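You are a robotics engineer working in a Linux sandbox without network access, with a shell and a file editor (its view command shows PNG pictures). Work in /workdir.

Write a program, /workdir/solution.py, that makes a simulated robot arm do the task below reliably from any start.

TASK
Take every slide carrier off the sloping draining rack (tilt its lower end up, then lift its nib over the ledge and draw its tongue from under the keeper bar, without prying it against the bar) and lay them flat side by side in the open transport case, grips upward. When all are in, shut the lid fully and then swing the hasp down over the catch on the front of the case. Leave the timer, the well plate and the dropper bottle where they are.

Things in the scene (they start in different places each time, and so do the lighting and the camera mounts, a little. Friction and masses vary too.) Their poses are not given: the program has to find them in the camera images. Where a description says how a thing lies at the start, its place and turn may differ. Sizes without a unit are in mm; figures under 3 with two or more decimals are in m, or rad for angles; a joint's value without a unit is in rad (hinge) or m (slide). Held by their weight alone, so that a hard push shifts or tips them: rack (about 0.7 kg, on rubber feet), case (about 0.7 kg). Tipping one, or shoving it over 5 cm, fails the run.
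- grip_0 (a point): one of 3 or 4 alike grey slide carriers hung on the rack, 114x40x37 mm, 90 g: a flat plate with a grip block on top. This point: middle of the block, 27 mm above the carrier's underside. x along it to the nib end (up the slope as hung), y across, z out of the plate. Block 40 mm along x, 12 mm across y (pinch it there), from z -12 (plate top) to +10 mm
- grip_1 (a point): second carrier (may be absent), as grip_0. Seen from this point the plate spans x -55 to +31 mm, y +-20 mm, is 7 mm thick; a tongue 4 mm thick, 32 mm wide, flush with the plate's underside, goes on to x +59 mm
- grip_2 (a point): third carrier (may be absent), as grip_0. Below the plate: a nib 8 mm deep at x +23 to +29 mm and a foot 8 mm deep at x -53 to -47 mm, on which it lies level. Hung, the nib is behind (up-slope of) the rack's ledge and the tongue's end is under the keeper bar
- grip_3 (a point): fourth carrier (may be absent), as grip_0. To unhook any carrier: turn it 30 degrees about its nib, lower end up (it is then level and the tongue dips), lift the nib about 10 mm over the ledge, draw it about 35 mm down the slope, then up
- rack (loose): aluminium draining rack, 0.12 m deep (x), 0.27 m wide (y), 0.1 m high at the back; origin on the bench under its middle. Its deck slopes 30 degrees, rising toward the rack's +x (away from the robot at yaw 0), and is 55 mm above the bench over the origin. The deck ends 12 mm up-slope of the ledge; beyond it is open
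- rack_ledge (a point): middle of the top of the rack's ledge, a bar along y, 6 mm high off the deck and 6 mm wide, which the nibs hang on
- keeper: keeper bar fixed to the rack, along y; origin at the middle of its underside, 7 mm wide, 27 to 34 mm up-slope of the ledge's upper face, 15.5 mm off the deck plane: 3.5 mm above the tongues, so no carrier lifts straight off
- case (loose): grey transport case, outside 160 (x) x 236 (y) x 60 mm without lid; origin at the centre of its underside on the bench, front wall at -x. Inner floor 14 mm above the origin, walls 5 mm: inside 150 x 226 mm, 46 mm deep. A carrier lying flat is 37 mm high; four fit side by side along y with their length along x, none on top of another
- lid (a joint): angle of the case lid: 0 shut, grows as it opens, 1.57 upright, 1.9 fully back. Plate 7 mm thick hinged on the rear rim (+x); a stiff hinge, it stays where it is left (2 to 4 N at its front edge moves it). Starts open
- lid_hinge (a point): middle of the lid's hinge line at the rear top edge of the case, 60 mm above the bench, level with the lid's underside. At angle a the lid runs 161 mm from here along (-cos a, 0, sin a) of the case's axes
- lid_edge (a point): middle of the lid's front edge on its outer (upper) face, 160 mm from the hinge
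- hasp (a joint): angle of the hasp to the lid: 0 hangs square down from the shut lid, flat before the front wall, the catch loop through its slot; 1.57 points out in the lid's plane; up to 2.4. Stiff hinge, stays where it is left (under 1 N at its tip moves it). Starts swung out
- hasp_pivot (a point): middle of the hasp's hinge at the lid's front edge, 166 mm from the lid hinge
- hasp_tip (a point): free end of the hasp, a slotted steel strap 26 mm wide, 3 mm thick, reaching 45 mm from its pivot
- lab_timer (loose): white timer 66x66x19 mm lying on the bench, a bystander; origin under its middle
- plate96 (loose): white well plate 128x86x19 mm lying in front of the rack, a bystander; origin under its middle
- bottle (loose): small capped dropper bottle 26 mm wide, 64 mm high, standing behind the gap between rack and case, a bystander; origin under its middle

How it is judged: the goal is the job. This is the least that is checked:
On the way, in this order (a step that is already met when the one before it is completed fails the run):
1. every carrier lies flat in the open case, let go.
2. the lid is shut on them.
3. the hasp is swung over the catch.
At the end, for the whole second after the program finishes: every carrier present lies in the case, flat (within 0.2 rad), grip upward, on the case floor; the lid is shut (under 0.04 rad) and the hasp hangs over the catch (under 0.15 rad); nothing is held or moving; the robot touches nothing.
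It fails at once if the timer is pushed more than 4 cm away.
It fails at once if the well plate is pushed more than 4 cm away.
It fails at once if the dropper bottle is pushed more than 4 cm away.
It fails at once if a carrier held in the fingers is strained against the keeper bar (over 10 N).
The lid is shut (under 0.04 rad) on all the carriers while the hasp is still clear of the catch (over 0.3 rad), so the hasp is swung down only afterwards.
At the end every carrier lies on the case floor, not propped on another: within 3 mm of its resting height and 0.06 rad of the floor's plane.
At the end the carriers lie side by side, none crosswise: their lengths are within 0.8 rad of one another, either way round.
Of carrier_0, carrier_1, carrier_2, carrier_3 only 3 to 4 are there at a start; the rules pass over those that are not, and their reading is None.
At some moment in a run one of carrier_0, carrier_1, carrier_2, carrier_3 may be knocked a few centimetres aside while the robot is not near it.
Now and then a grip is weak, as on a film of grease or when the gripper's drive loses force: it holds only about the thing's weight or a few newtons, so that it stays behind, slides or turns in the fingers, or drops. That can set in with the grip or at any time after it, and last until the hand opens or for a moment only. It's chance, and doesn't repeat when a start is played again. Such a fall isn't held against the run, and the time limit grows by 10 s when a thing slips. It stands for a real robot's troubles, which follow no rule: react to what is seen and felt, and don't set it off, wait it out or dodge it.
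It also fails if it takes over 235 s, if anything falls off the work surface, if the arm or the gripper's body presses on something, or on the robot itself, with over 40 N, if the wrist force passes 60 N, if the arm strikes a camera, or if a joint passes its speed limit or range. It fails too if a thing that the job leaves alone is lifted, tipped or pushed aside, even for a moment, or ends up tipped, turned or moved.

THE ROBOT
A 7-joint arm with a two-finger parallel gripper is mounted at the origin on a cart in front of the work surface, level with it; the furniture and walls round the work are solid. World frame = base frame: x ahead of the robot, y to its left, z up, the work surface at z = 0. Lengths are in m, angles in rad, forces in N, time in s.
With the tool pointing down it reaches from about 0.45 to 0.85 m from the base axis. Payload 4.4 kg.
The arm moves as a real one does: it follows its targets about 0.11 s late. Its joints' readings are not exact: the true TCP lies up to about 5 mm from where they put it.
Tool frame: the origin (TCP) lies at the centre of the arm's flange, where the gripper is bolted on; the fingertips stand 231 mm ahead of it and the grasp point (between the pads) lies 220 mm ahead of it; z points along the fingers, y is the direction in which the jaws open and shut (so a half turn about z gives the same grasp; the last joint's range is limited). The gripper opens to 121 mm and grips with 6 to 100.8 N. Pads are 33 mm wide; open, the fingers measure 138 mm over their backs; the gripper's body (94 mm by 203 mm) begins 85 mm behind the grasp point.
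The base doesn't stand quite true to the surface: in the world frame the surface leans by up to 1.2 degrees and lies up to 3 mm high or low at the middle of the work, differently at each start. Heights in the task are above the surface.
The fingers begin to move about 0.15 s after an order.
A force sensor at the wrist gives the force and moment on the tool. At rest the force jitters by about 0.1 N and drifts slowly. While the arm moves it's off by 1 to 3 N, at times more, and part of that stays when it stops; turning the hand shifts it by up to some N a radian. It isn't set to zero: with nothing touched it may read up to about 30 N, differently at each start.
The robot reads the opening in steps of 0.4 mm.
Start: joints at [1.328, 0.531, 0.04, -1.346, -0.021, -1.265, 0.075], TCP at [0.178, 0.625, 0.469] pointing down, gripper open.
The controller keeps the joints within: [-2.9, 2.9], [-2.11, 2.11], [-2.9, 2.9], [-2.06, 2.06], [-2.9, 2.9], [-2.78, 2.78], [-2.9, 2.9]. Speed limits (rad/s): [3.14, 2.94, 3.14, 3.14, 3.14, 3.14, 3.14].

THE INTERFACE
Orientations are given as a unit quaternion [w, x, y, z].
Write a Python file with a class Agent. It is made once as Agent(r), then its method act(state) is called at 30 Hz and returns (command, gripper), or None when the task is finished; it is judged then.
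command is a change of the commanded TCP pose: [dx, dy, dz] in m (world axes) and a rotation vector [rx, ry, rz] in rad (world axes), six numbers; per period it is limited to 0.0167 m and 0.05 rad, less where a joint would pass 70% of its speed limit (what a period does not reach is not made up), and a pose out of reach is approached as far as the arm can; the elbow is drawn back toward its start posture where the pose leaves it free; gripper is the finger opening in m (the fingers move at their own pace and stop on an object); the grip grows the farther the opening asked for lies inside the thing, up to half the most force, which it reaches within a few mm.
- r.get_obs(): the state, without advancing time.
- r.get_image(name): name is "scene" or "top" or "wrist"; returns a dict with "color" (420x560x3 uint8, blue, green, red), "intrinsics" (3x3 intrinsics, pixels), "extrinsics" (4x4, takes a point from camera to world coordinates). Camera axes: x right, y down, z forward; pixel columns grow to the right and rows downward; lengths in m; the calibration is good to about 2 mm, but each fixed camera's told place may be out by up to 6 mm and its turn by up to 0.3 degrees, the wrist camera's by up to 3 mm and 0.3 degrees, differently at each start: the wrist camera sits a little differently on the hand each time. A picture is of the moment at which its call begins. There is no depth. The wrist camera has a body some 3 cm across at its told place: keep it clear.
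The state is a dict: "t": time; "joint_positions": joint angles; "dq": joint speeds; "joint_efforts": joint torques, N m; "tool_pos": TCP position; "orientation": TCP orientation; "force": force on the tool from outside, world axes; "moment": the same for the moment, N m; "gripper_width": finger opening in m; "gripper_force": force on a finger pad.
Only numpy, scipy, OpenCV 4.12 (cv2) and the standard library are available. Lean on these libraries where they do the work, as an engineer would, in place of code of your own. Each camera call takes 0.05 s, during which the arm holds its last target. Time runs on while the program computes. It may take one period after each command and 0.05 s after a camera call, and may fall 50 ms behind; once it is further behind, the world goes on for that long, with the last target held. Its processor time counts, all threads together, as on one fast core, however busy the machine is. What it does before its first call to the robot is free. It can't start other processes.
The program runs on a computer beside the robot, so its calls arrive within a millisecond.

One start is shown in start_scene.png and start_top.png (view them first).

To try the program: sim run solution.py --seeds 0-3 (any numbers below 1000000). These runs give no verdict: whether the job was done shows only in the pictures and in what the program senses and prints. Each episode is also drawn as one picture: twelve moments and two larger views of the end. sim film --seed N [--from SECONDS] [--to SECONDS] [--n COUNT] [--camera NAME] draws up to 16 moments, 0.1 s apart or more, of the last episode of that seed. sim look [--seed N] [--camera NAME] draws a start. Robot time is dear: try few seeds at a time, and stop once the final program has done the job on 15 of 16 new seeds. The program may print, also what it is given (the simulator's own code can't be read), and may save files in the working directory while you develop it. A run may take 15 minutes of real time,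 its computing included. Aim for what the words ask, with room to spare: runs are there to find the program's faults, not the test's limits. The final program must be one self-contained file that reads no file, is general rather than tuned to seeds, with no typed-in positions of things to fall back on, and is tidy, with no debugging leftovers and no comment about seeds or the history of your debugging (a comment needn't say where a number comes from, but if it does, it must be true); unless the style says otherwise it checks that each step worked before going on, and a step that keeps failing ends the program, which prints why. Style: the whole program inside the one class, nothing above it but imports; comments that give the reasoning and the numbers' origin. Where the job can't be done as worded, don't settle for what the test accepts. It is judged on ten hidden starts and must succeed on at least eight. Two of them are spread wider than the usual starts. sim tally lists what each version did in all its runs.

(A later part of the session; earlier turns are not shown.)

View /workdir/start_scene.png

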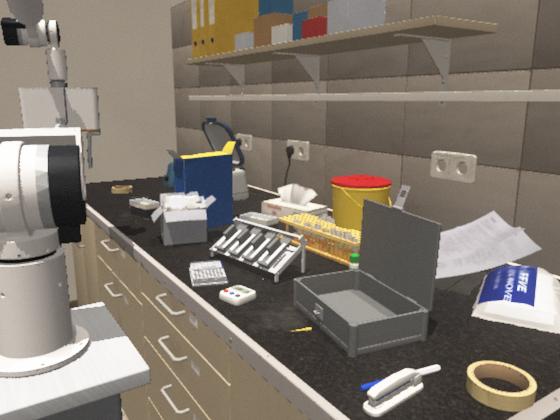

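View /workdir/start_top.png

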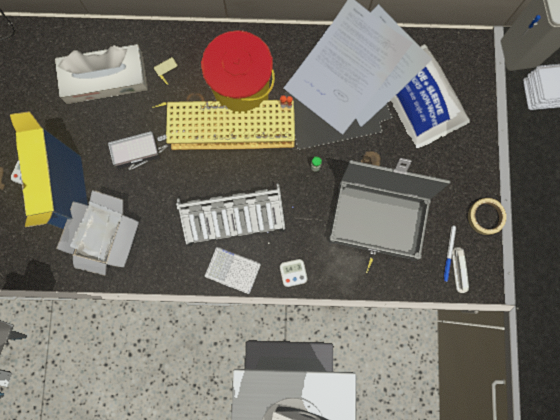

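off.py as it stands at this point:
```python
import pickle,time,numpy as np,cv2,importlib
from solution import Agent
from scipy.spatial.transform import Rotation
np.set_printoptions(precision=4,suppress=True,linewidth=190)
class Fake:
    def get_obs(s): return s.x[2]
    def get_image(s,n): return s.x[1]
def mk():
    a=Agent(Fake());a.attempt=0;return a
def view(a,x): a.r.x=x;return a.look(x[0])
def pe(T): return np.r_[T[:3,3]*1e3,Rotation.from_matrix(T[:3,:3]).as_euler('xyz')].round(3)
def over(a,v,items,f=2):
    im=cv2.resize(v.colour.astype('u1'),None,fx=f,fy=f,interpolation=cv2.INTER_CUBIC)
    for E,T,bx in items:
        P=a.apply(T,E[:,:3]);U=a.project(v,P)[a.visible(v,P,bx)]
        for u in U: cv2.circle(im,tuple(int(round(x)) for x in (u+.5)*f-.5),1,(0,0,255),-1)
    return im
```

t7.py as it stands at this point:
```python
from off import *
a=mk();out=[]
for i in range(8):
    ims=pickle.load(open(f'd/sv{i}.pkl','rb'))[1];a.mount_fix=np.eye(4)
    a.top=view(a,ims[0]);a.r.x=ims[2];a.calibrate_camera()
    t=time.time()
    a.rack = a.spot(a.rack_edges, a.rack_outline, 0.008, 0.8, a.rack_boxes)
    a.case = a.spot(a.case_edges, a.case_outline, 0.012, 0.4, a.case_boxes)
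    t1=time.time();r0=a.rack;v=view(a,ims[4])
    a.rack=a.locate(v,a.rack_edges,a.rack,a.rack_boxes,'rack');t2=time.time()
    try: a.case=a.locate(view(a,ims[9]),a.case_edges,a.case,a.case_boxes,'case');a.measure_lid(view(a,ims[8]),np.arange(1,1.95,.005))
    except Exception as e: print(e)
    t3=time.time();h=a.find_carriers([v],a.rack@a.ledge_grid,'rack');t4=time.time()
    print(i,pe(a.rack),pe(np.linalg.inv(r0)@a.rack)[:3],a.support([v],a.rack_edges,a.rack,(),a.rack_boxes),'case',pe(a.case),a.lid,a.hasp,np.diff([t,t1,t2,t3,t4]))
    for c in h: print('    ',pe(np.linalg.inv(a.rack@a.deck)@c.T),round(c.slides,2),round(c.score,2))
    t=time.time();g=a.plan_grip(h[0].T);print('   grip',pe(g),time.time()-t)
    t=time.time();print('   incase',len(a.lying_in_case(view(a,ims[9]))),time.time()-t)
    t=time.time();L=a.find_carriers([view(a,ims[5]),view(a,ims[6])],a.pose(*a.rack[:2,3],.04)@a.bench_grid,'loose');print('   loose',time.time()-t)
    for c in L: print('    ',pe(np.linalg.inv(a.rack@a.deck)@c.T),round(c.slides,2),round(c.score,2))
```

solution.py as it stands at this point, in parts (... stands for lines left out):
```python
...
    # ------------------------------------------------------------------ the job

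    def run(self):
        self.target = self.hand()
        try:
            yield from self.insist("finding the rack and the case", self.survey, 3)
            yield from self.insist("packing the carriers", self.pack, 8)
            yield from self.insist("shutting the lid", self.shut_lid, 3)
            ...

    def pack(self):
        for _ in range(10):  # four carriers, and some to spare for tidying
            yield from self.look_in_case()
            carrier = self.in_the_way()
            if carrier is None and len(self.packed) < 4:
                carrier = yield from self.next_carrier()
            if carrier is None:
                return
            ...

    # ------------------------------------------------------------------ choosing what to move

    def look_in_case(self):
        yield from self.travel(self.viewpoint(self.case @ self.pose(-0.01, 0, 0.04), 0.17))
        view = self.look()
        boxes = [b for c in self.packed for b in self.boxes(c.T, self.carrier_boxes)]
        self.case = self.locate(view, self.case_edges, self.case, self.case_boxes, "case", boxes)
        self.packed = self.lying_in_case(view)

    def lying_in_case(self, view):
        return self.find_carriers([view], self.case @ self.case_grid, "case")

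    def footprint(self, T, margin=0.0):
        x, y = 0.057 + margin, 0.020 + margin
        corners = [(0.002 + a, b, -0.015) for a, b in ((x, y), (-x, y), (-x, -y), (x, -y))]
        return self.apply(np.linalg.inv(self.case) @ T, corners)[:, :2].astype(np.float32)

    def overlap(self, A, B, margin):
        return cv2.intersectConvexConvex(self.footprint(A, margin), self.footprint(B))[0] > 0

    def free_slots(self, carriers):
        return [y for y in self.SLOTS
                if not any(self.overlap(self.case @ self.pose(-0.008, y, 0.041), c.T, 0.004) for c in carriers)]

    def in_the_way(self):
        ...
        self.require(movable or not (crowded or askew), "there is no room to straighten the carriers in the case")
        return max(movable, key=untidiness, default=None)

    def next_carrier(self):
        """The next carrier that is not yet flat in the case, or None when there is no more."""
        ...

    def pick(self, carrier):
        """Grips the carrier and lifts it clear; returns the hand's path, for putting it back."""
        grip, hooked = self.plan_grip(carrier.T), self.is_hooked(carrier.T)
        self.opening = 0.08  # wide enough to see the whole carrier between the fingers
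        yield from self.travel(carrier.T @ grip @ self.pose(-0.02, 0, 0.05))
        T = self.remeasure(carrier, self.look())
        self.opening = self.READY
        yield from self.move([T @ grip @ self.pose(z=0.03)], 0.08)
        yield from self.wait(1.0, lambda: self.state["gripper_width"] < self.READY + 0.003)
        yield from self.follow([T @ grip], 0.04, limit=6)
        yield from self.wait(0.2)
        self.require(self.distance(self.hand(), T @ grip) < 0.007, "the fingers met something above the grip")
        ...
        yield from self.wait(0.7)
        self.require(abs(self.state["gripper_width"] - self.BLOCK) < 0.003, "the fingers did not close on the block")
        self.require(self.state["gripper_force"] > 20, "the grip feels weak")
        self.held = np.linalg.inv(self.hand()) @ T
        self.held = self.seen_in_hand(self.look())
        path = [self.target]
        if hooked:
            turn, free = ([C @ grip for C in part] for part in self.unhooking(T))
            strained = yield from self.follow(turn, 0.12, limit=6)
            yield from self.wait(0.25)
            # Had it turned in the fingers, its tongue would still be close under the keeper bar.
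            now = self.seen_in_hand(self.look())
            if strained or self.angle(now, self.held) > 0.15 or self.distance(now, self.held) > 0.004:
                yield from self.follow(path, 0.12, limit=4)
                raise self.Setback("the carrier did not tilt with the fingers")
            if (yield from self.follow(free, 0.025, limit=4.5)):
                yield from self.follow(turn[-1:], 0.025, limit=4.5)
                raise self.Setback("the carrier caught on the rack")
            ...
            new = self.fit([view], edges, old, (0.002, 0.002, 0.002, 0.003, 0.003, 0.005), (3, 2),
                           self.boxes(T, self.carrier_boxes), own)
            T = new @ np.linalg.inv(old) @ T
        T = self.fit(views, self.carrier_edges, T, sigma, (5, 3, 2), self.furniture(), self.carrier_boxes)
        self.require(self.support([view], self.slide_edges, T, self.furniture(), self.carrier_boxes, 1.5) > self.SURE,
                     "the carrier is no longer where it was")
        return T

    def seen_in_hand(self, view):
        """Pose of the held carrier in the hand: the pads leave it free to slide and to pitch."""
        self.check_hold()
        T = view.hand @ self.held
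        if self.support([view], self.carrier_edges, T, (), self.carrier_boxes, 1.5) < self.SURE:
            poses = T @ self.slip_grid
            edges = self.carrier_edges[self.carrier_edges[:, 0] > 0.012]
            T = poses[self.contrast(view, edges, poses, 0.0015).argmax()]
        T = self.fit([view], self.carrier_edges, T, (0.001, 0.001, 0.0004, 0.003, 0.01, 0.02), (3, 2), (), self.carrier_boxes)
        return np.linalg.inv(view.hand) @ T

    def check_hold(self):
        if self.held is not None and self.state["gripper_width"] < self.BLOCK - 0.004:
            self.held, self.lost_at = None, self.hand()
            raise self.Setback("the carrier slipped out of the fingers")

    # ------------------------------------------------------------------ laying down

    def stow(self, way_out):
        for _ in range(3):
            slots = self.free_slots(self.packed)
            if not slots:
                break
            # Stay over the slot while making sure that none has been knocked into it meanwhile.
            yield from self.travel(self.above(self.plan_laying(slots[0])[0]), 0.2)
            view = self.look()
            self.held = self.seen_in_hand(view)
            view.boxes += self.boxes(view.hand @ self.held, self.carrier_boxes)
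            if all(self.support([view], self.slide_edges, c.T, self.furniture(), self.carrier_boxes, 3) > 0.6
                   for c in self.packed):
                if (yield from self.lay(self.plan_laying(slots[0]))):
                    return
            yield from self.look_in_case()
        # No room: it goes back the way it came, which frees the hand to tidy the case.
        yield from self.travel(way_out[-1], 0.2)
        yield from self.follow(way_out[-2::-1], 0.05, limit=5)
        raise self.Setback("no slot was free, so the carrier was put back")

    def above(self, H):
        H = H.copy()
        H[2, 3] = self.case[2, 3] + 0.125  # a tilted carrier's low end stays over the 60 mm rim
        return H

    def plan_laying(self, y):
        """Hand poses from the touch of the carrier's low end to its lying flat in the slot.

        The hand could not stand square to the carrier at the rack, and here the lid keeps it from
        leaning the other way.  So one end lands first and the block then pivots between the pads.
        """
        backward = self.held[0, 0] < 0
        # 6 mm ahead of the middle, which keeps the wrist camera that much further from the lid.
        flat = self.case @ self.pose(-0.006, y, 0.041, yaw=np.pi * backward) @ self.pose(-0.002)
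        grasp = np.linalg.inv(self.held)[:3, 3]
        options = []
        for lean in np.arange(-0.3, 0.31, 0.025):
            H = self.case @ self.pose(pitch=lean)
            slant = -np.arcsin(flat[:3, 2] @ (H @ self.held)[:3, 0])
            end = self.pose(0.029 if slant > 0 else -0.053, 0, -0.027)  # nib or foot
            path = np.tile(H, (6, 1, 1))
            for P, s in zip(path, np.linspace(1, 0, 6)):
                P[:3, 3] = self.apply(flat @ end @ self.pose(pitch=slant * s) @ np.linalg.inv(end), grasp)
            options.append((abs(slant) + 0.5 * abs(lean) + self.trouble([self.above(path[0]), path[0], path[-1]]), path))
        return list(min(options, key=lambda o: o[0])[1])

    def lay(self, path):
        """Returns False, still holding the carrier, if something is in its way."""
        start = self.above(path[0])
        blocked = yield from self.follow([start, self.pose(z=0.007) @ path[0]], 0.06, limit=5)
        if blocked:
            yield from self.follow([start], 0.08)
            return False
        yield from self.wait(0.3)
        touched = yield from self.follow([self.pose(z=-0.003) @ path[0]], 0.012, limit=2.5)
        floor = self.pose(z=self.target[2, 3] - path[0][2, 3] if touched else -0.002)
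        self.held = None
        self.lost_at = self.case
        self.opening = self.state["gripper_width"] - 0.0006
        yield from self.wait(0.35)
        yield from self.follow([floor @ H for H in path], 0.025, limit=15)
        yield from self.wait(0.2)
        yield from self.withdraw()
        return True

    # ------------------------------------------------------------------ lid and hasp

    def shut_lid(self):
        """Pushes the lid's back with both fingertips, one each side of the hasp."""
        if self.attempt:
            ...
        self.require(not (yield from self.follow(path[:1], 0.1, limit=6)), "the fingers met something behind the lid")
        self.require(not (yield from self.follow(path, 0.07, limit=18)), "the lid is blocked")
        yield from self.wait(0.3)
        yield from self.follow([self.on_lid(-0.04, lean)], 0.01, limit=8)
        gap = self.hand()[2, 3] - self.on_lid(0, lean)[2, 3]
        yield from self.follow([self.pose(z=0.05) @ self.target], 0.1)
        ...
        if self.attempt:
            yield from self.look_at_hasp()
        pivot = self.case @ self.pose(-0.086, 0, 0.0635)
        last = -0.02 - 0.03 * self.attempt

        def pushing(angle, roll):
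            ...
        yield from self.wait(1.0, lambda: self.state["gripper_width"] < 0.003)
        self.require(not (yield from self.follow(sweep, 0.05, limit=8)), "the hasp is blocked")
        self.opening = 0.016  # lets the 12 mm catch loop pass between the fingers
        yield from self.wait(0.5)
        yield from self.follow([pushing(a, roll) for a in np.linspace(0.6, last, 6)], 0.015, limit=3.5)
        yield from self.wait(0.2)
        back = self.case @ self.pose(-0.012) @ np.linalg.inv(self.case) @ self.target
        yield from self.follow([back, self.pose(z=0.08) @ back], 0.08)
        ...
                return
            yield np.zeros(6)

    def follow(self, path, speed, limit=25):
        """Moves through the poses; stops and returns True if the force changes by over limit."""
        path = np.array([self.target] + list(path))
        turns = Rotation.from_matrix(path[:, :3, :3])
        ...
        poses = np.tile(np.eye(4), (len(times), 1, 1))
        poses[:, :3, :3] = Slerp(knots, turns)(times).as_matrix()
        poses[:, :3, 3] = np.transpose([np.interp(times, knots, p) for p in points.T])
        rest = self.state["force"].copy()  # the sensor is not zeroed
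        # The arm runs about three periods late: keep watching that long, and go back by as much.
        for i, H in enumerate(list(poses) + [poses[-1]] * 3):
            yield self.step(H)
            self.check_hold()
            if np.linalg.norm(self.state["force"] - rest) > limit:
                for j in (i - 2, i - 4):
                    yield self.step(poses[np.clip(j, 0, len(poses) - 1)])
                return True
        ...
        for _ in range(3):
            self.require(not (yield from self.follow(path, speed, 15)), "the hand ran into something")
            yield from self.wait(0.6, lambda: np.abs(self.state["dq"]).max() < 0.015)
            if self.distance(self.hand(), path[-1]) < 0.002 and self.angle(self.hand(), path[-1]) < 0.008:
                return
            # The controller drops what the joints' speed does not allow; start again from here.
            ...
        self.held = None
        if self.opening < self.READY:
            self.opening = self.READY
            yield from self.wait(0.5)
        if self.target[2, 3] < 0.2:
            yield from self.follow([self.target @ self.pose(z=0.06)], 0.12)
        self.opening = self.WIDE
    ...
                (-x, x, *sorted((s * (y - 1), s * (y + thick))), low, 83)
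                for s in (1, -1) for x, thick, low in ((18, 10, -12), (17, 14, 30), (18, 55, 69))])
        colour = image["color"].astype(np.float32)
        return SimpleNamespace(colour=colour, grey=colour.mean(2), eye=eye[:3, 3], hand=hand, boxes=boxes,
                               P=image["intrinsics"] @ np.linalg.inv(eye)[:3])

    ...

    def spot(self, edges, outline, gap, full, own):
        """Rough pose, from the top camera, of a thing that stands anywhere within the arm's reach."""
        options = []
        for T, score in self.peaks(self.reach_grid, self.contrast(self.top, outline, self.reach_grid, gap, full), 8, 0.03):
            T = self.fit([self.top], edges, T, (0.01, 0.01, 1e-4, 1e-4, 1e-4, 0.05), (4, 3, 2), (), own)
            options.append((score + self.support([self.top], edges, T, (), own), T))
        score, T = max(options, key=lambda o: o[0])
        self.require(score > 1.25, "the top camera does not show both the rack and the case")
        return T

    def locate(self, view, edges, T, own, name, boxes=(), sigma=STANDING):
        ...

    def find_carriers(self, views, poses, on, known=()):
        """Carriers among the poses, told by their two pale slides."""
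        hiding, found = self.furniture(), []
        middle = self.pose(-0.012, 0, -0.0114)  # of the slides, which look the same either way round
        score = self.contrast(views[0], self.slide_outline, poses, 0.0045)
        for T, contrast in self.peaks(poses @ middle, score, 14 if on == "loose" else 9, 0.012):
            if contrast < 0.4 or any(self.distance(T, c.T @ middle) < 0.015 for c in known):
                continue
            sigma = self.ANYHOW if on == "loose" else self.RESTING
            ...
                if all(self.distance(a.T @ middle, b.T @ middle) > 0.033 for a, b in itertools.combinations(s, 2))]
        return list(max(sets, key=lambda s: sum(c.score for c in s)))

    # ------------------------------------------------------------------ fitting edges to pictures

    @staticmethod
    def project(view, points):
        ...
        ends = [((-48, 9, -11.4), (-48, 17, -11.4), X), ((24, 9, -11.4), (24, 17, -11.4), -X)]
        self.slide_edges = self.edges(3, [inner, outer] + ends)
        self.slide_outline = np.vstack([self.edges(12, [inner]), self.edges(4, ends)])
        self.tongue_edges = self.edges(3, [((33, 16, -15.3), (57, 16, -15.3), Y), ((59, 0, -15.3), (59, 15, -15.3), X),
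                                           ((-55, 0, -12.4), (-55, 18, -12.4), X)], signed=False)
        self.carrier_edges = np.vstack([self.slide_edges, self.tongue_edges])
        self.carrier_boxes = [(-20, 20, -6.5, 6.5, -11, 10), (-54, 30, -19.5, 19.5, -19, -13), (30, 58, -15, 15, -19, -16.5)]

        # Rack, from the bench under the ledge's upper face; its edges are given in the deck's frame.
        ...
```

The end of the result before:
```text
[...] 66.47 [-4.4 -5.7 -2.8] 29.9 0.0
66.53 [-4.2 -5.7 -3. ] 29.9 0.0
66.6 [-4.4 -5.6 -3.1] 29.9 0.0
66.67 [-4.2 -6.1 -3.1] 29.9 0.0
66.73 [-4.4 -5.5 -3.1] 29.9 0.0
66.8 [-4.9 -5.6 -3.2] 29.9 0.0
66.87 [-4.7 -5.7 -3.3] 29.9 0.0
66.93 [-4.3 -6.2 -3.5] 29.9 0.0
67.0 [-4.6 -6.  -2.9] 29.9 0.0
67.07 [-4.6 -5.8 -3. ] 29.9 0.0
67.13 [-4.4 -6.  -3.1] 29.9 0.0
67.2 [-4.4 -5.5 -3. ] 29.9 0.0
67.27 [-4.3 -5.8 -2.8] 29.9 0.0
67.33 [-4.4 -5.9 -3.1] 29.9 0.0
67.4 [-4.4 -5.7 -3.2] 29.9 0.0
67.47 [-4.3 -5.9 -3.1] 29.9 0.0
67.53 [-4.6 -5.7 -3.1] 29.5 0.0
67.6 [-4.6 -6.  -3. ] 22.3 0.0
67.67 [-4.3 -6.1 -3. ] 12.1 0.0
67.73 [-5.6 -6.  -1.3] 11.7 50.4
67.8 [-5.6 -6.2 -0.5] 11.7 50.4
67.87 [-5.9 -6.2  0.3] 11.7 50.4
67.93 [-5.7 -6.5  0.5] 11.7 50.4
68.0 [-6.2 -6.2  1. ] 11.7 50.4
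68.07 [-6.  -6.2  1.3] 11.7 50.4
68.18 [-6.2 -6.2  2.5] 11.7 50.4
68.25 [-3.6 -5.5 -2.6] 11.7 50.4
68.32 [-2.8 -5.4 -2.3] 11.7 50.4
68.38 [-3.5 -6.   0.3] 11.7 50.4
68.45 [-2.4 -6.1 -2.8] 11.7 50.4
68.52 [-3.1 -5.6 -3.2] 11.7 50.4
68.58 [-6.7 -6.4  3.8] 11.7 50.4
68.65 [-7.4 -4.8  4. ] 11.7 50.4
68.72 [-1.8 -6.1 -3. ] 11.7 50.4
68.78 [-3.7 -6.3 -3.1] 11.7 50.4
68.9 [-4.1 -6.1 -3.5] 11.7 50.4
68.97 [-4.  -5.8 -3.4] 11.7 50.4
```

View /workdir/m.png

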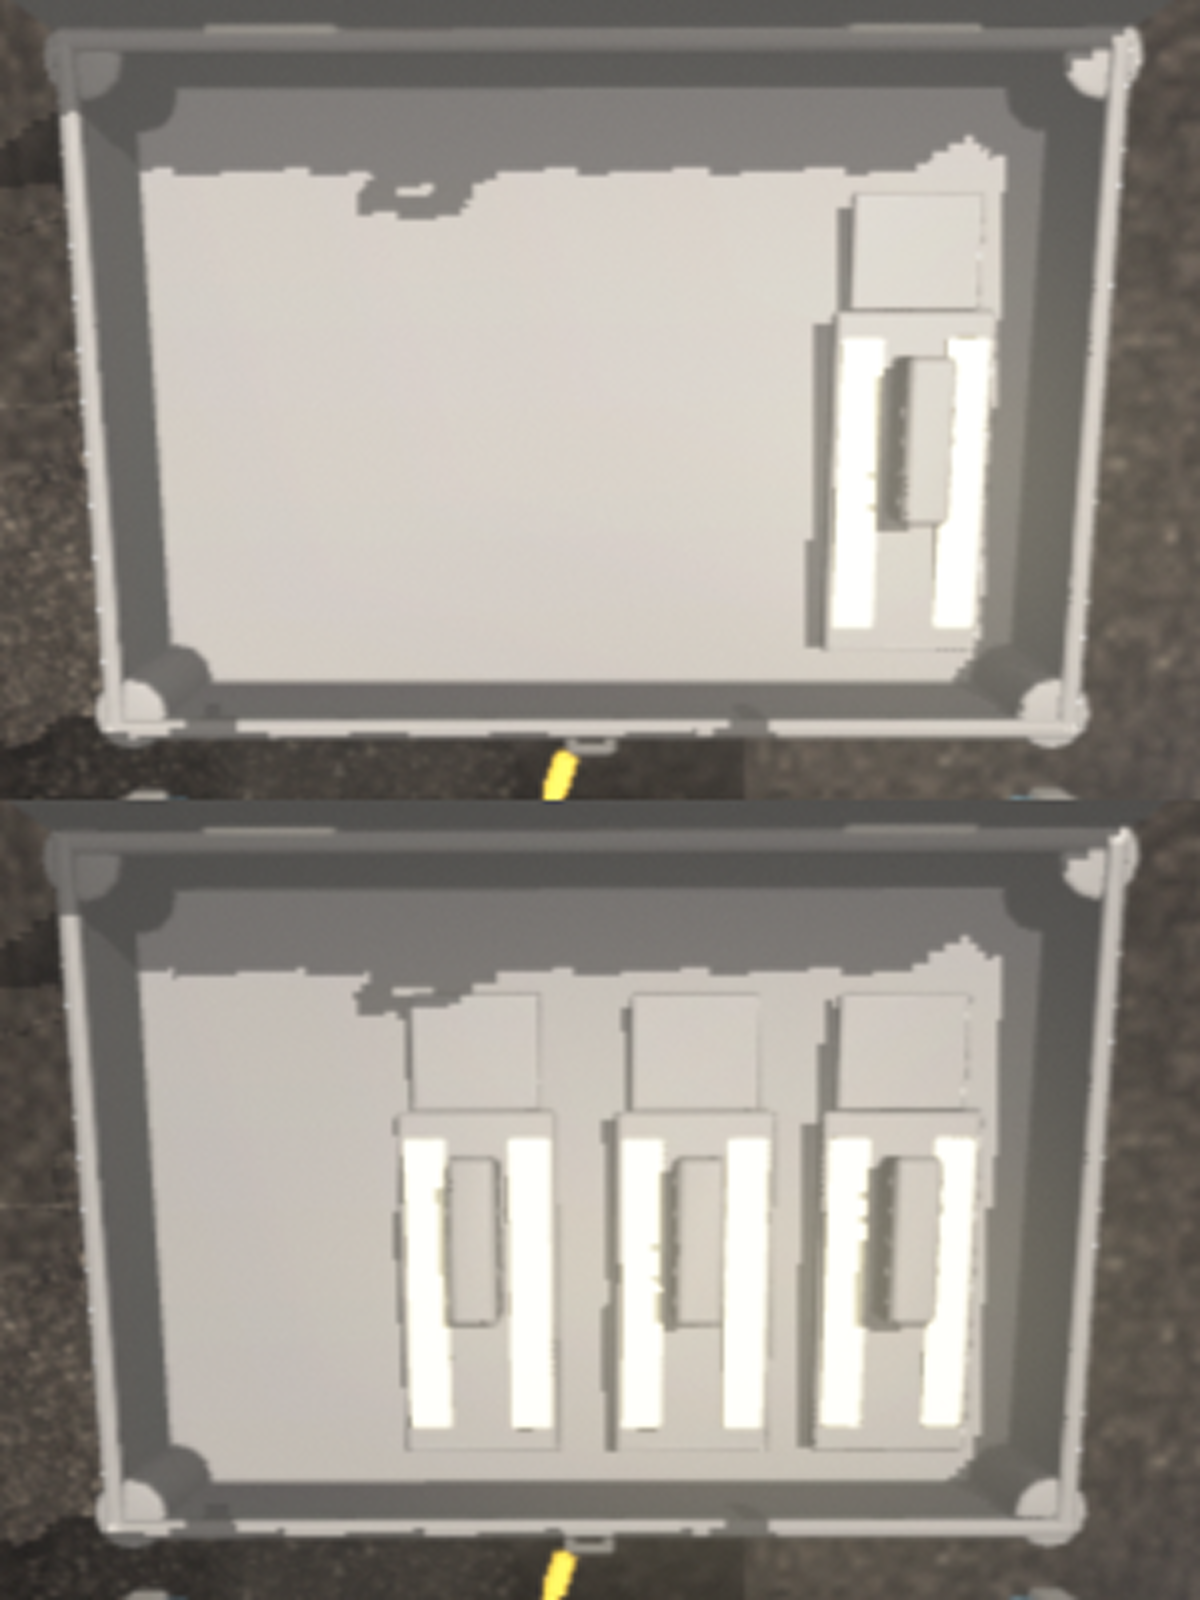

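```bash
cd /workdir; cat > ed.py <<'E'
def edit(pairs,f='solution.py'):
    s=open(f).read()
    for a,b in pairs:
        assert s.count(a)==1,(s.count(a),a)
        s=s.replace(a,b)
    open(f,'w').write(s)
def method(name,new,f='solution.py'):
    import re
    s=open(f).read()
    i=s.index('    def %s('%name)
    m=re.search(r'\n\n    (def |@|# ---)',s[i:])
    open(f,'w').write(s[:i]+new.strip('\n')+s[i+m.start():])
E
python3 - <<'E'
from ed import *
method('look_in_case','''
    def look_in_case(self):
        """Finds the carriers that lie flat in the case; returns whether all expected are there."""
        expected, best = self.packed, []
        boxes = [b for c in expected for b in self.boxes(c.T, self.carrier_boxes)]
        # Close by, the pale floor fills the picture and is not overexposed.  A held carrier hides
        # what is under it, so then look from the side.
        for side in (0, 0.05, -0.05) if self.held is None else (0.13, 0.08):
            yield from self.travel(self.viewpoint(self.case @ self.pose(-0.015, side, 0.04), 0.13), 0.2)
            view = self.look()
            if self.held is not None:
                view.boxes += self.boxes(view.hand @ self.held, self.carrier_boxes)
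            self.case = self.locate(view, self.case_edges, self.case, self.case_boxes, "case", boxes)
            best = max(best, self.find_carriers([view], self.case @ self.case_grid, "case"), key=len)
            if len(best) >= len(expected):
                break
        self.packed = best
        return len(best) >= len(expected)
''')
method('seen_in_hand','''
    def seen_in_hand(self, view):
        """Pose of the held carrier in the hand: the pads leave it free only to slide and to pitch."""
        self.check_hold()
        edges, own, T = self.carrier_edges, self.carrier_boxes, view.hand @ self.held
        shown = edges[self.visible(view, self.apply(T, edges[:, :3]), self.boxes(T, own))]
        poses, options = T @ self.slip_grid, []
        # Little of it shows, so it counts as having slipped only if that explains clearly more.
        for guess, handicap in ((T, 0), (poses[self.contrast(view, shown, poses, 0.0015).argmax()], 0.2)):
            C = self.fit([view], edges, guess, (0.002, 0.001, 0.0005, 0.003, 0.01, 0.02), (4, 3, 2), (), own)
            options.append((self.support([view], edges, C, (), own, 1.2) - handicap, C))
        return np.linalg.inv(view.hand) @ max(options, key=lambda o: o[0])[1]
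''')
method('stow','''
    def stow(self, way_out):
        for _ in range(3):
            slots = self.free_slots(self.packed)
            if not slots:
                break
            # From over the slot, make sure that none has been knocked into it meanwhile.
            yield from self.travel(self.above(self.plan_laying(slots[0])[0]), 0.2)
            view = self.look()
            self.held = self.seen_in_hand(view)
            view.boxes += self.boxes(view.hand @ self.held, self.carrier_boxes)
            if all(self.support([view], self.slide_edges, c.T, self.furniture(), self.carrier_boxes, 3) > 0.6
                   for c in self.packed):
                if (yield from self.lay(self.plan_laying(slots[0]))):
                    self.packed.append(SimpleNamespace(T=self.slot(slots[0])))
                    return
            if not (yield from self.look_in_case()):
                break
        # No room: it goes back the way it came, which frees the hand to tidy the case.
        yield from self.travel(way_out[-1], 0.2)
        yield from self.follow(way_out[-2::-1], 0.03, limit=6)
        raise self.Setback("no slot was free, so the carrier was put back")

    def slot(self, y, backward=False):
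        """A carrier's pose in a slot: 6 mm ahead of the middle, to keep the wrist camera off the lid."""
        return self.case @ self.pose(-0.006, y, 0.041, yaw=np.pi * backward) @ self.pose(-0.002)
''')
method('lay','''
    def lay(self, path):
        """Returns False, still holding the carrier, if something is in its way."""
        start = self.above(path[0])
        yield from self.move([start], 0.05)
        # Touching a little early means that it has slid down in the fingers: that is the floor too.
        if not (yield from self.follow([self.pose(z=0.006) @ path[0]], 0.035, limit=4.5)):
            yield from self.wait(0.2)
            self.tare()
            yield from self.follow([self.pose(z=-0.004) @ path[0]], 0.012, limit=2.5)
        early = self.target[2, 3] - path[0][2, 3]
        if early > 0.018:
            yield from self.follow([start], 0.08)
            return False
        self.held, self.lost_at = None, self.case
        self.opening = self.BLOCK - 0.0002  # a grip of a few newtons, in which the block can pivot
        yield from self.wait(0.3)
        yield from self.follow([self.pose(z=early) @ H for H in path], 0.025, limit=15)
        yield from self.wait(0.2)
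        yield from self.withdraw()
        return True
''')
edit([
('''    def lying_in_case(self, view):
        return self.find_carriers([view], self.case @ self.case_grid, "case")

''',''),
('''        return [y for y in self.SLOTS
                if not any(self.overlap(self.case @ self.pose(-0.008, y, 0.041), c.T, 0.004) for c in carriers)]''',
'''        return [y for y in self.SLOTS if not any(self.overlap(self.slot(y), c.T, 0.004) for c in carriers)]'''),
('''        backward = self.held[0, 0] < 0
        # 6 mm ahead of the middle, which keeps the wrist camera that much further from the lid.
        flat = self.case @ self.pose(-0.006, y, 0.041, yaw=np.pi * backward) @ self.pose(-0.002)
''','''        flat = self.slot(y, backward=self.held[0, 0] < 0)
'''),
('''        rest = self.state["force"].copy()  # the sensor is not zeroed
''','''        least = np.linalg.norm(self.state["force"] - self.rest)
'''),
('''            if np.linalg.norm(self.state["force"] - rest) > limit:
''','''            load = np.linalg.norm(self.state["force"] - self.rest)
            least = min(least, load)  # a move may start in contact
            if load > max(limit, least + limit / 2):
'''),
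('''    def follow(self, path, speed, limit=25):
        """Moves through the poses; stops and returns True if the force changes by over limit."""''',
'''    def tare(self):
        """The force sensor has an offset that shifts as the hand moves; call this when touching nothing."""
        self.rest = self.state["force"].copy()

    def follow(self, path, speed, limit=25):
        """Moves through the poses; stops and returns True if the force passes the limit.

        Stopping on something rigid was seen to add about 1 N per mm/s, hence the slow approaches.
        """'''),
('''            if self.distance(self.hand(), path[-1]) < 0.002 and''','''            self.tare()
            if self.distance(self.hand(), path[-1]) < 0.002 and'''),
('''        self.target = self.hand()
        try:''','''        self.target = self.hand()
        self.tare()
        try:'''),
('''        grip, hooked = self.plan_grip(carrier.T), self.is_hooked(carrier.T)
''',''),
('''self.travel(carrier.T @ grip @ self.pose(-0.02, 0, 0.05))
        T = self.remeasure(carrier, self.look())
        self.opening = self.READY
        yield from self.move([T @ grip @ self.pose(z=0.03)], 0.08)''','''self.travel(carrier.T @ self.plan_grip(carrier.T) @ self.pose(-0.02, 0, 0.05))
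        T = self.remeasure(carrier, self.look())
        grip = self.plan_grip(T)
        self.opening = self.READY
        yield from self.move([T @ grip @ self.pose(z=0.028)], 0.08)'''),
('self.follow([T @ grip], 0.04, limit=6)','self.follow([T @ grip], 0.028, limit=5)'),
('''        self.held = np.linalg.inv(self.hand()) @ T
        self.held = self.seen_in_hand(self.look())
        path = [self.target]
        if hooked:''','''        # Closing has centred it between the pads.
        self.held = self.pose(*(np.linalg.inv(self.hand()) @ T)[:3, 3] * (1, 0, 1))
        self.held[:3, :3] = grip[:3, :3].T
        self.held = self.seen_in_hand(self.look())
        path = [self.target]
        if self.is_hooked(T):'''),
('''            if (yield from self.follow(free, 0.025, limit=4.5)):''','''            self.tare()
            if (yield from self.follow(free, 0.025, limit=4.5)):'''),
('''        T = self.fit(views, self.carrier_edges, T, sigma, (5, 3, 2), self.furniture(), self.carrier_boxes)
        self.require(self.support([view], self.slide_edges, T, self.furniture(), self.carrier_boxes, 1.5) > self.SURE,
                     "the carrier is no longer where it was")
        return T''','''        T = self.fit_carrier(views, T, sigma, carrier.on).T
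        self.require(self.support([view], self.slide_edges, T, self.furniture(), self.carrier_boxes, 1.5) > self.SURE,
                     "the carrier is no longer where it was")
        return T'''),
('''            options = []
            for flip in (0,) if on == "rack" else (0, np.pi):
                C = self.fit(views, self.carrier_edges, T @ self.pose(yaw=flip) @ np.linalg.inv(middle), sigma,
                             (4, 3, 2), hiding, self.carrier_boxes)
                slides, tongue = (self.support(views, e, C, hiding, self.carrier_boxes) for e in (self.slide_edges, self.tongue_edges))
                options.append(SimpleNamespace(T=C, on=on, views=views, slides=slides, score=slides + 0.5 * tongue))
            best = max(options, key=lambda c: c.score)
''','''            best = self.fit_carrier(views, T @ np.linalg.inv(middle), sigma, on)
'''),
('''        hiding, found = self.furniture(), []
        middle = self.pose(-0.012, 0, -0.0114)  # of the slides, which look the same either way round
''','''        found, middle = [], self.slides_middle
'''),
('if contrast < 0.4 or','if contrast < 0.25 or'),
('''    # ------------------------------------------------------------------ fitting edges to pictures
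''','''    def fit_carrier(self, views, T, sigma, on):
        """The slides look the same either way round; tongue, block and the case's walls tell which."""
        hiding, own, options = self.furniture(), self.carrier_boxes, []
        turned = T @ self.slides_middle @ self.pose(yaw=np.pi) @ np.linalg.inv(self.slides_middle)
        for guess in [T] if on == "rack" else [T, turned]:
            C = self.fit(views, self.carrier_edges, guess, sigma, (5, 3, 2), hiding, own)
            slides, body = (self.support(views, e, C, hiding, own, 1.1) for e in (self.slide_edges, self.body_edges))
            if on == "case" and (np.abs(self.footprint(C)) > (0.079, 0.117)).any():
                slides = 0.0
            options.append(SimpleNamespace(T=C, on=on, views=views, slides=slides, score=slides + 0.5 * body))
        return max(options, key=lambda c: c.score)

    # ------------------------------------------------------------------ fitting edges to pictures
'''),
('''        self.tongue_edges = self.edges(3, [((33, 16, -15.3), (57, 16, -15.3), Y), ((59, 0, -15.3), (59, 15, -15.3), X),
                                           ((-55, 0, -12.4), (-55, 18, -12.4), X)], signed=False)
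        self.carrier_edges = np.vstack([self.slide_edges, self.tongue_edges])
''','''        self.slides_middle = self.pose(-0.012, 0, -0.0114)
        tongue = [((33, 16, -15.3), (57, 16, -15.3), Y), ((59, 0, -15.3), (59, 15, -15.3), X)]
        block = [((-18, 6, 10.1), (18, 6, 10.1), Y)] + [((x, 0, 10.1), (x, 5, 10.1), X) for x in (-20, 20)]
        self.body_edges = self.edges(3, tongue + block, signed=False)
        self.carrier_edges = np.vstack([self.slide_edges, self.edges(3, tongue, signed=False)])
'''),
('''        return SimpleNamespace(colour=colour, grey=colour.mean(2),''','''        # The camera squeezes its highlights, where a slide differs little from its lit carrier.
        grey = (colour + np.maximum(colour - 190, 0) ** 2 / 40).mean(2)
        return SimpleNamespace(colour=colour, grey=grey,'''),
('self.on_lid(-0.04, lean)], 0.01, limit=8)','self.on_lid(-0.04, lean)], 0.01, limit=10)'),
('last = -0.02 - 0.03 * self.attempt','last = -0.05 - 0.04 * self.attempt'),
('''        yield from self.wait(0.5)
        yield from self.follow([pushing(a''','''        yield from self.wait(0.5)
        self.tare()
        yield from self.follow([pushing(a'''),
])
E
cat > replay.py <<'E'
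from off import *
import sys
a=mk()
def load(x):
    for k,v in x[4].items():
        if v is not None or k=='held': setattr(a,k,v)
    return view(a,x)
if __name__=='__main__':
  for f in sys.argv[1:]:
    log,ims=pickle.load(open(f,'rb'))
    for x in ims[2:]:
        v=load(x);t=time.time()
        if x[3]=='look_in_case':
            a.case=a.locate(v,a.case_edges,a.case,a.case_boxes,'case');r=a.find_carriers([v],a.case@a.case_grid,'case')
            print(round(x[2]['t'],1),'case %.2f'%a.support([v],a.case_edges,a.case,(),a.case_boxes),[(pe(np.linalg.inv(a.case)@c.T)[[0,1,5]].round(2).tolist(),round(float(c.slides),2),round(float(c.score),2)) for c in r],round(time.time()-t,2))
        if x[3]=='next_carrier':
            a.rack=a.locate(v,a.rack_edges,a.rack,a.rack_boxes,'rack');r=a.find_carriers([v],a.rack@a.ledge_grid,'rack')
            print(round(x[2]['t'],1),'rack %.2f'%a.support([v],a.rack_edges,a.rack,(),a.rack_boxes),[(pe(np.linalg.inv(a.rack@a.deck)@c.T)[[0,1,5]].round(2).tolist(),round(float(c.slides),2),round(float(c.score),2)) for c in r])
        if x[3] in('pick','stow') and a.held is not None:
            r=a.seen_in_hand(v);print(round(x[2]['t'],1),'   hand',pe(np.linalg.inv(a.held)@r),round(a.support([v],a.carrier_edges,v.hand@r,(),a.carrier_boxes,1.2),2),round(time.time()-t,2))
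E
OMP_NUM_THREADS=1 python3 replay.py d/run1.pkl; sed -i 's/    t=time.time();print(.   incase.*//' t7.py;  OMP_NUM_THREADS=1 python3 t7.py | grep -v grip
```

```text
5.6 case 0.99 [] 0.28
7.7 rack 0.66 [([-23.11, -92.32, -0.0], 0.92, 1.38), ([-23.08, -30.75, -0.0], 0.91, 1.36), ([-23.04, 28.66, -0.0], 0.94, 1.32)]
12.1    hand [ 0.592  0.128 -0.053  0.     0.002  0.002] 0.91 0.02
14.5    hand [-0.392  0.002 -0.316 -0.     0.003 -0.002] 0.92 0.02
19.8    hand [ 0.492 -0.015  0.095 -0.     0.001 -0.002] 0.93 0.02
26.1 case 0.97 [([-10.31, -80.33, 0.0], 0.99, 1.39)] 0.28
28.8 rack 0.72 [([-22.91, -31.03, -0.0], 0.92, 1.37), ([-22.88, 28.3, -0.0], 0.99, 1.36)]
38.0    hand [ 0.91   1.464 -0.13   0.     0.002  0.009] 0.83 0.02
40.8 case 1.00 [([-9.98, -77.62, 0.01], 0.96, 1.36)] 0.28
43.5 rack 0.73 [([-22.89, -10.54, -0.0], 0.92, 1.3), ([-22.88, 29.72, -0.0], 1.0, 1.38)]
47.6    hand [0.46  0.103 0.005 0.    0.001 0.002] 0.92 0.02
50.0    hand [-0.158  0.03  -0.097  0.     0.002 -0.002] 0.92 0.02
55.2    hand [ 0.435  0.057  0.181 -0.    -0.    -0.006] 1.0 0.02
61.4 case 0.97 [([-10.13, -77.65, 0.01], 0.93, 1.38), ([-10.28, -26.31, 0.01], 0.98, 1.42)] 0.28
64.1 rack 0.77 [([-22.84, 30.09, -0.0], 1.0, 1.38)]
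68.1    hand [ 0.362  0.278  0.011  0.     0.001 -0.   ] 0.89 0.02
68.8    hand [-0.021  0.026  0.056  0.     0.001  0.   ] 0.85 0.02
73.2 case 1.00 [([-9.99, -77.6, 0.01], 0.93, 1.36), ([-10.12, -26.31, 0.01], 0.98, 1.43)] 0.28
75.9 rack 0.78 [([-22.79, 30.3, -0.0], 0.98, 1.33)]
79.8    hand [0.362 0.262 0.045 0.    0.001 0.002] 0.91 0.02
80.4    hand [ 0.002  0.034  0.042  0.     0.001 -0.001] 0.89 0.02
84.6 case 1.00 [([-9.97, -77.57, 0.01], 0.93, 1.36), ([-10.13, -26.28, 0.0], 0.96, 1.4)] 0.28
87.3 rack 0.79 [([-22.81, 30.63, -0.0], 0.98, 1.33)]
91.3    hand [0.369 0.264 0.036 0.    0.001 0.001] 0.91 0.02
93.6    hand [-0.091  0.025 -0.035  0.     0.001 -0.002] 0.92 0.02
98.8    hand [ 0.427  0.073  0.213 -0.    -0.001 -0.006] 0.98 0.02
105.0 case 0.97 [([-10.08, -77.74, 0.0], 0.92, 1.35), ([-10.25, -26.31, 0.01], 0.98, 1.44), ([-9.96, 28.02, 0.0], 1.0, 1.3)] 0.27
107.7 rack 0.84 []
0 [538.395 161.099   3.164   0.003   0.009  -0.156] [-8.354 -3.14   3.157] 0.7630331753554502 case [ 524.098 -137.847    1.164    0.016    0.009    0.085] 1.7299999999999844 2.0200000000000014 [0.2117 0.0584 0.0595 0.0918]
     [-22.576  24.565  27.017  -0.      0.001  -0.003] 1.0 1.26
     [-22.491 -25.041  27.012   0.      0.001  -0.004] 0.99 1.26
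     [-22.335  83.97   27.045  -0.      0.001  -0.005] 0.95 1.34
   loose 0.9074702262878418
     [-21.922  24.594  27.677   0.005   0.042   0.001] 0.94 1.24
     [-21.463  83.563  28.727   0.002   0.055   0.023] 0.89 1.23
1 [597.043 144.417  -2.643  -0.001   0.028   0.026] [-1.852 -9.928 -2.649] 0.7838983050847458 case [ 543.458 -208.135    0.103    0.002    0.019   -0.031] 1.5999999999999872 1.4800000000000009 [0.2336 0.0588 0.0594 0.0789]
     [-22.788 -30.919  26.957   0.      0.     -0.003] 0.91 1.38
     [-22.804  28.353  26.986   0.      0.     -0.001] 1.0 1.4
     [-22.822 -92.45   26.943   0.001   0.     -0.005] 0.92 1.39
   loose 0.9092106819152832
     [-22.024  28.837  27.85   -0.016  -0.004  -0.   ] 0.99 1.37
2 [520.113 156.234  -0.104   0.003   0.002  -0.095] [-8.653 -5.124 -0.11 ] 0.6123595505617978 case [ 559.316 -205.772   -4.072    0.011    0.004   -0.162] 1.5699999999999878 1.7800000000000011 [0.2194 0.0542 0.061  0.0687]
     [-22.116  30.29   27.056   0.      0.002  -0.002] 1.0 1.46
     [-22.164 -29.774  26.939   0.      0.     -0.002] 1.0 1.39
     [-22.134 -84.765  27.021   0.      0.      0.   ] 1.0 1.46
     [-21.937  85.333  27.041  -0.      0.001  -0.005] 1.0 1.47
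   loose 0.8467144966125488
     [-21.838  30.402  27.614   0.024   0.005  -0.004] 0.99 1.29
3 [548.44  179.461  -2.48   -0.     -0.009   0.002] [-2.544  3.13  -2.486] 0.6909090909090909 case [ 529.592 -199.582   -3.573    0.004   -0.006   -0.123] 1.654999999999986 1.3400000000000007 [0.2047 0.0539 0.0609 0.0851]
     [-22.821 -29.906  26.939   0.     -0.     -0.006] 1.0 1.3
     [-22.579  34.139  26.95   -0.     -0.     -0.007] 1.0 1.28
     [-22.99  -91.363  26.975   0.001   0.001  -0.007] 1.0 1.31
     [-22.033  88.743  27.032  -0.      0.      0.007] 1.0 1.42
   loose 0.8567333221435547
     [-21.347  33.943  28.339   0.013   0.059   0.005] 0.94 1.18
     [-37.871 -86.122  33.918   0.366  -0.022   3.126] 0.7 0.78
4 [626.975 167.529  -0.228  -0.002   0.015  -0.113] [ 1.055 -3.458 -0.232] 0.7815126050420168 case [ 512.908 -256.465    4.16    -0.001    0.018   -0.115] 1.5849999999999875 2.0200000000000014 [0.2135 0.0542 0.0634 0.0893]
     [-23.058 -86.017  27.007   0.      0.      0.001] 1.0 1.44
     [-23.028 -29.448  26.981   0.      0.      0.001] 1.0 1.23
     [-23.043  27.605  26.951  -0.      0.     -0.001] 1.0 1.46
     [-22.991  83.252  26.939  -0.001   0.      0.001] 1.0 1.46
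   loose 0.8864462375640869
     [-22.371 -28.968  27.689  -0.004   0.001   0.001] 1.0 1.46
     [-22.305  28.462  27.975  -0.042  -0.002   0.001] 1.0 1.41
     [-22.314  83.671  27.932  -0.036  -0.002   0.001] 1.0 1.28
     [-25.559 -85.68   28.709   0.033   0.036  -0.009] 0.89 1.21
5 [602.743 164.154  -0.776   0.011   0.013  -0.191] [-3.069 -2.364 -0.78 ] 0.8235294117647058 case [ 512.181 -228.5     -5.698    0.014    0.012   -0.165] 1.6949999999999852 1.9000000000000012 [0.2137 0.0532 0.0603 0.085 ]
     [-22.855 -80.898  26.922   0.001  -0.     -0.004] 0.97 1.46
     [-22.818 -29.86   26.96    0.      0.     -0.003] 0.96 1.4
     [-22.86   88.733  26.964  -0.001   0.     -0.   ] 1.0 1.49
   loose 0.8666930198669434
     [-22.035  88.872  28.433  -0.019  -0.008  -0.001] 1.0 1.34
     [-17.76  -78.878  23.817  -0.188   0.093  -0.03 ] 0.76 0.91
6 [532.58  137.559   2.206   0.005   0.021   0.008] [-6.318 -0.349  2.198] 0.8106796116504854 case [ 591.663 -231.264   -0.219    0.005    0.007   -0.06 ] 1.4799999999999898 1.9000000000000012 [0.2049 0.0513 0.0566 0.0828]
     [-22.417  32.276  27.038  -0.      0.001   0.   ] 1.0 1.36
     [-22.702  90.809  27.028  -0.      0.001   0.001] 1.0 1.44
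     [-22.676 -34.695  26.976   0.001   0.001  -0.   ] 1.0 1.48
   loose 0.8171648979187012
     [-21.792  32.64   27.761  -0.018   0.044   0.006] 0.95 1.34
     [-20.783  86.371  32.36    0.337   0.002  -0.004] 0.71 0.78
     [-21.26  -31.213  22.674  -0.357  -0.012  -0.001] 0.72 0.89
7 [538.468 133.479   1.595   0.005   0.004  -0.109] [-6.152 -4.168  1.59 ] 0.7751196172248804 case [ 458.224 -216.227   -3.329    0.008    0.008    0.116] 1.5799999999999876 1.9000000000000012 [0.2124 0.0537 0.0548 0.0837]
     [-22.769  29.273  27.014   0.      0.001  -0.004] 1.0 1.21
     [-22.799  87.985  27.063  -0.      0.001  -0.005] 1.0 1.44
     [-22.707 -87.264  27.017   0.      0.001  -0.003] 1.0 1.41
   loose 0.8749990463256836
     [-21.178  88.332  28.41   -0.008   0.002  -0.001] 1.0 1.34
     [-21.619  29.792  27.551  -0.008   0.01   -0.003] 0.98 1.3
```

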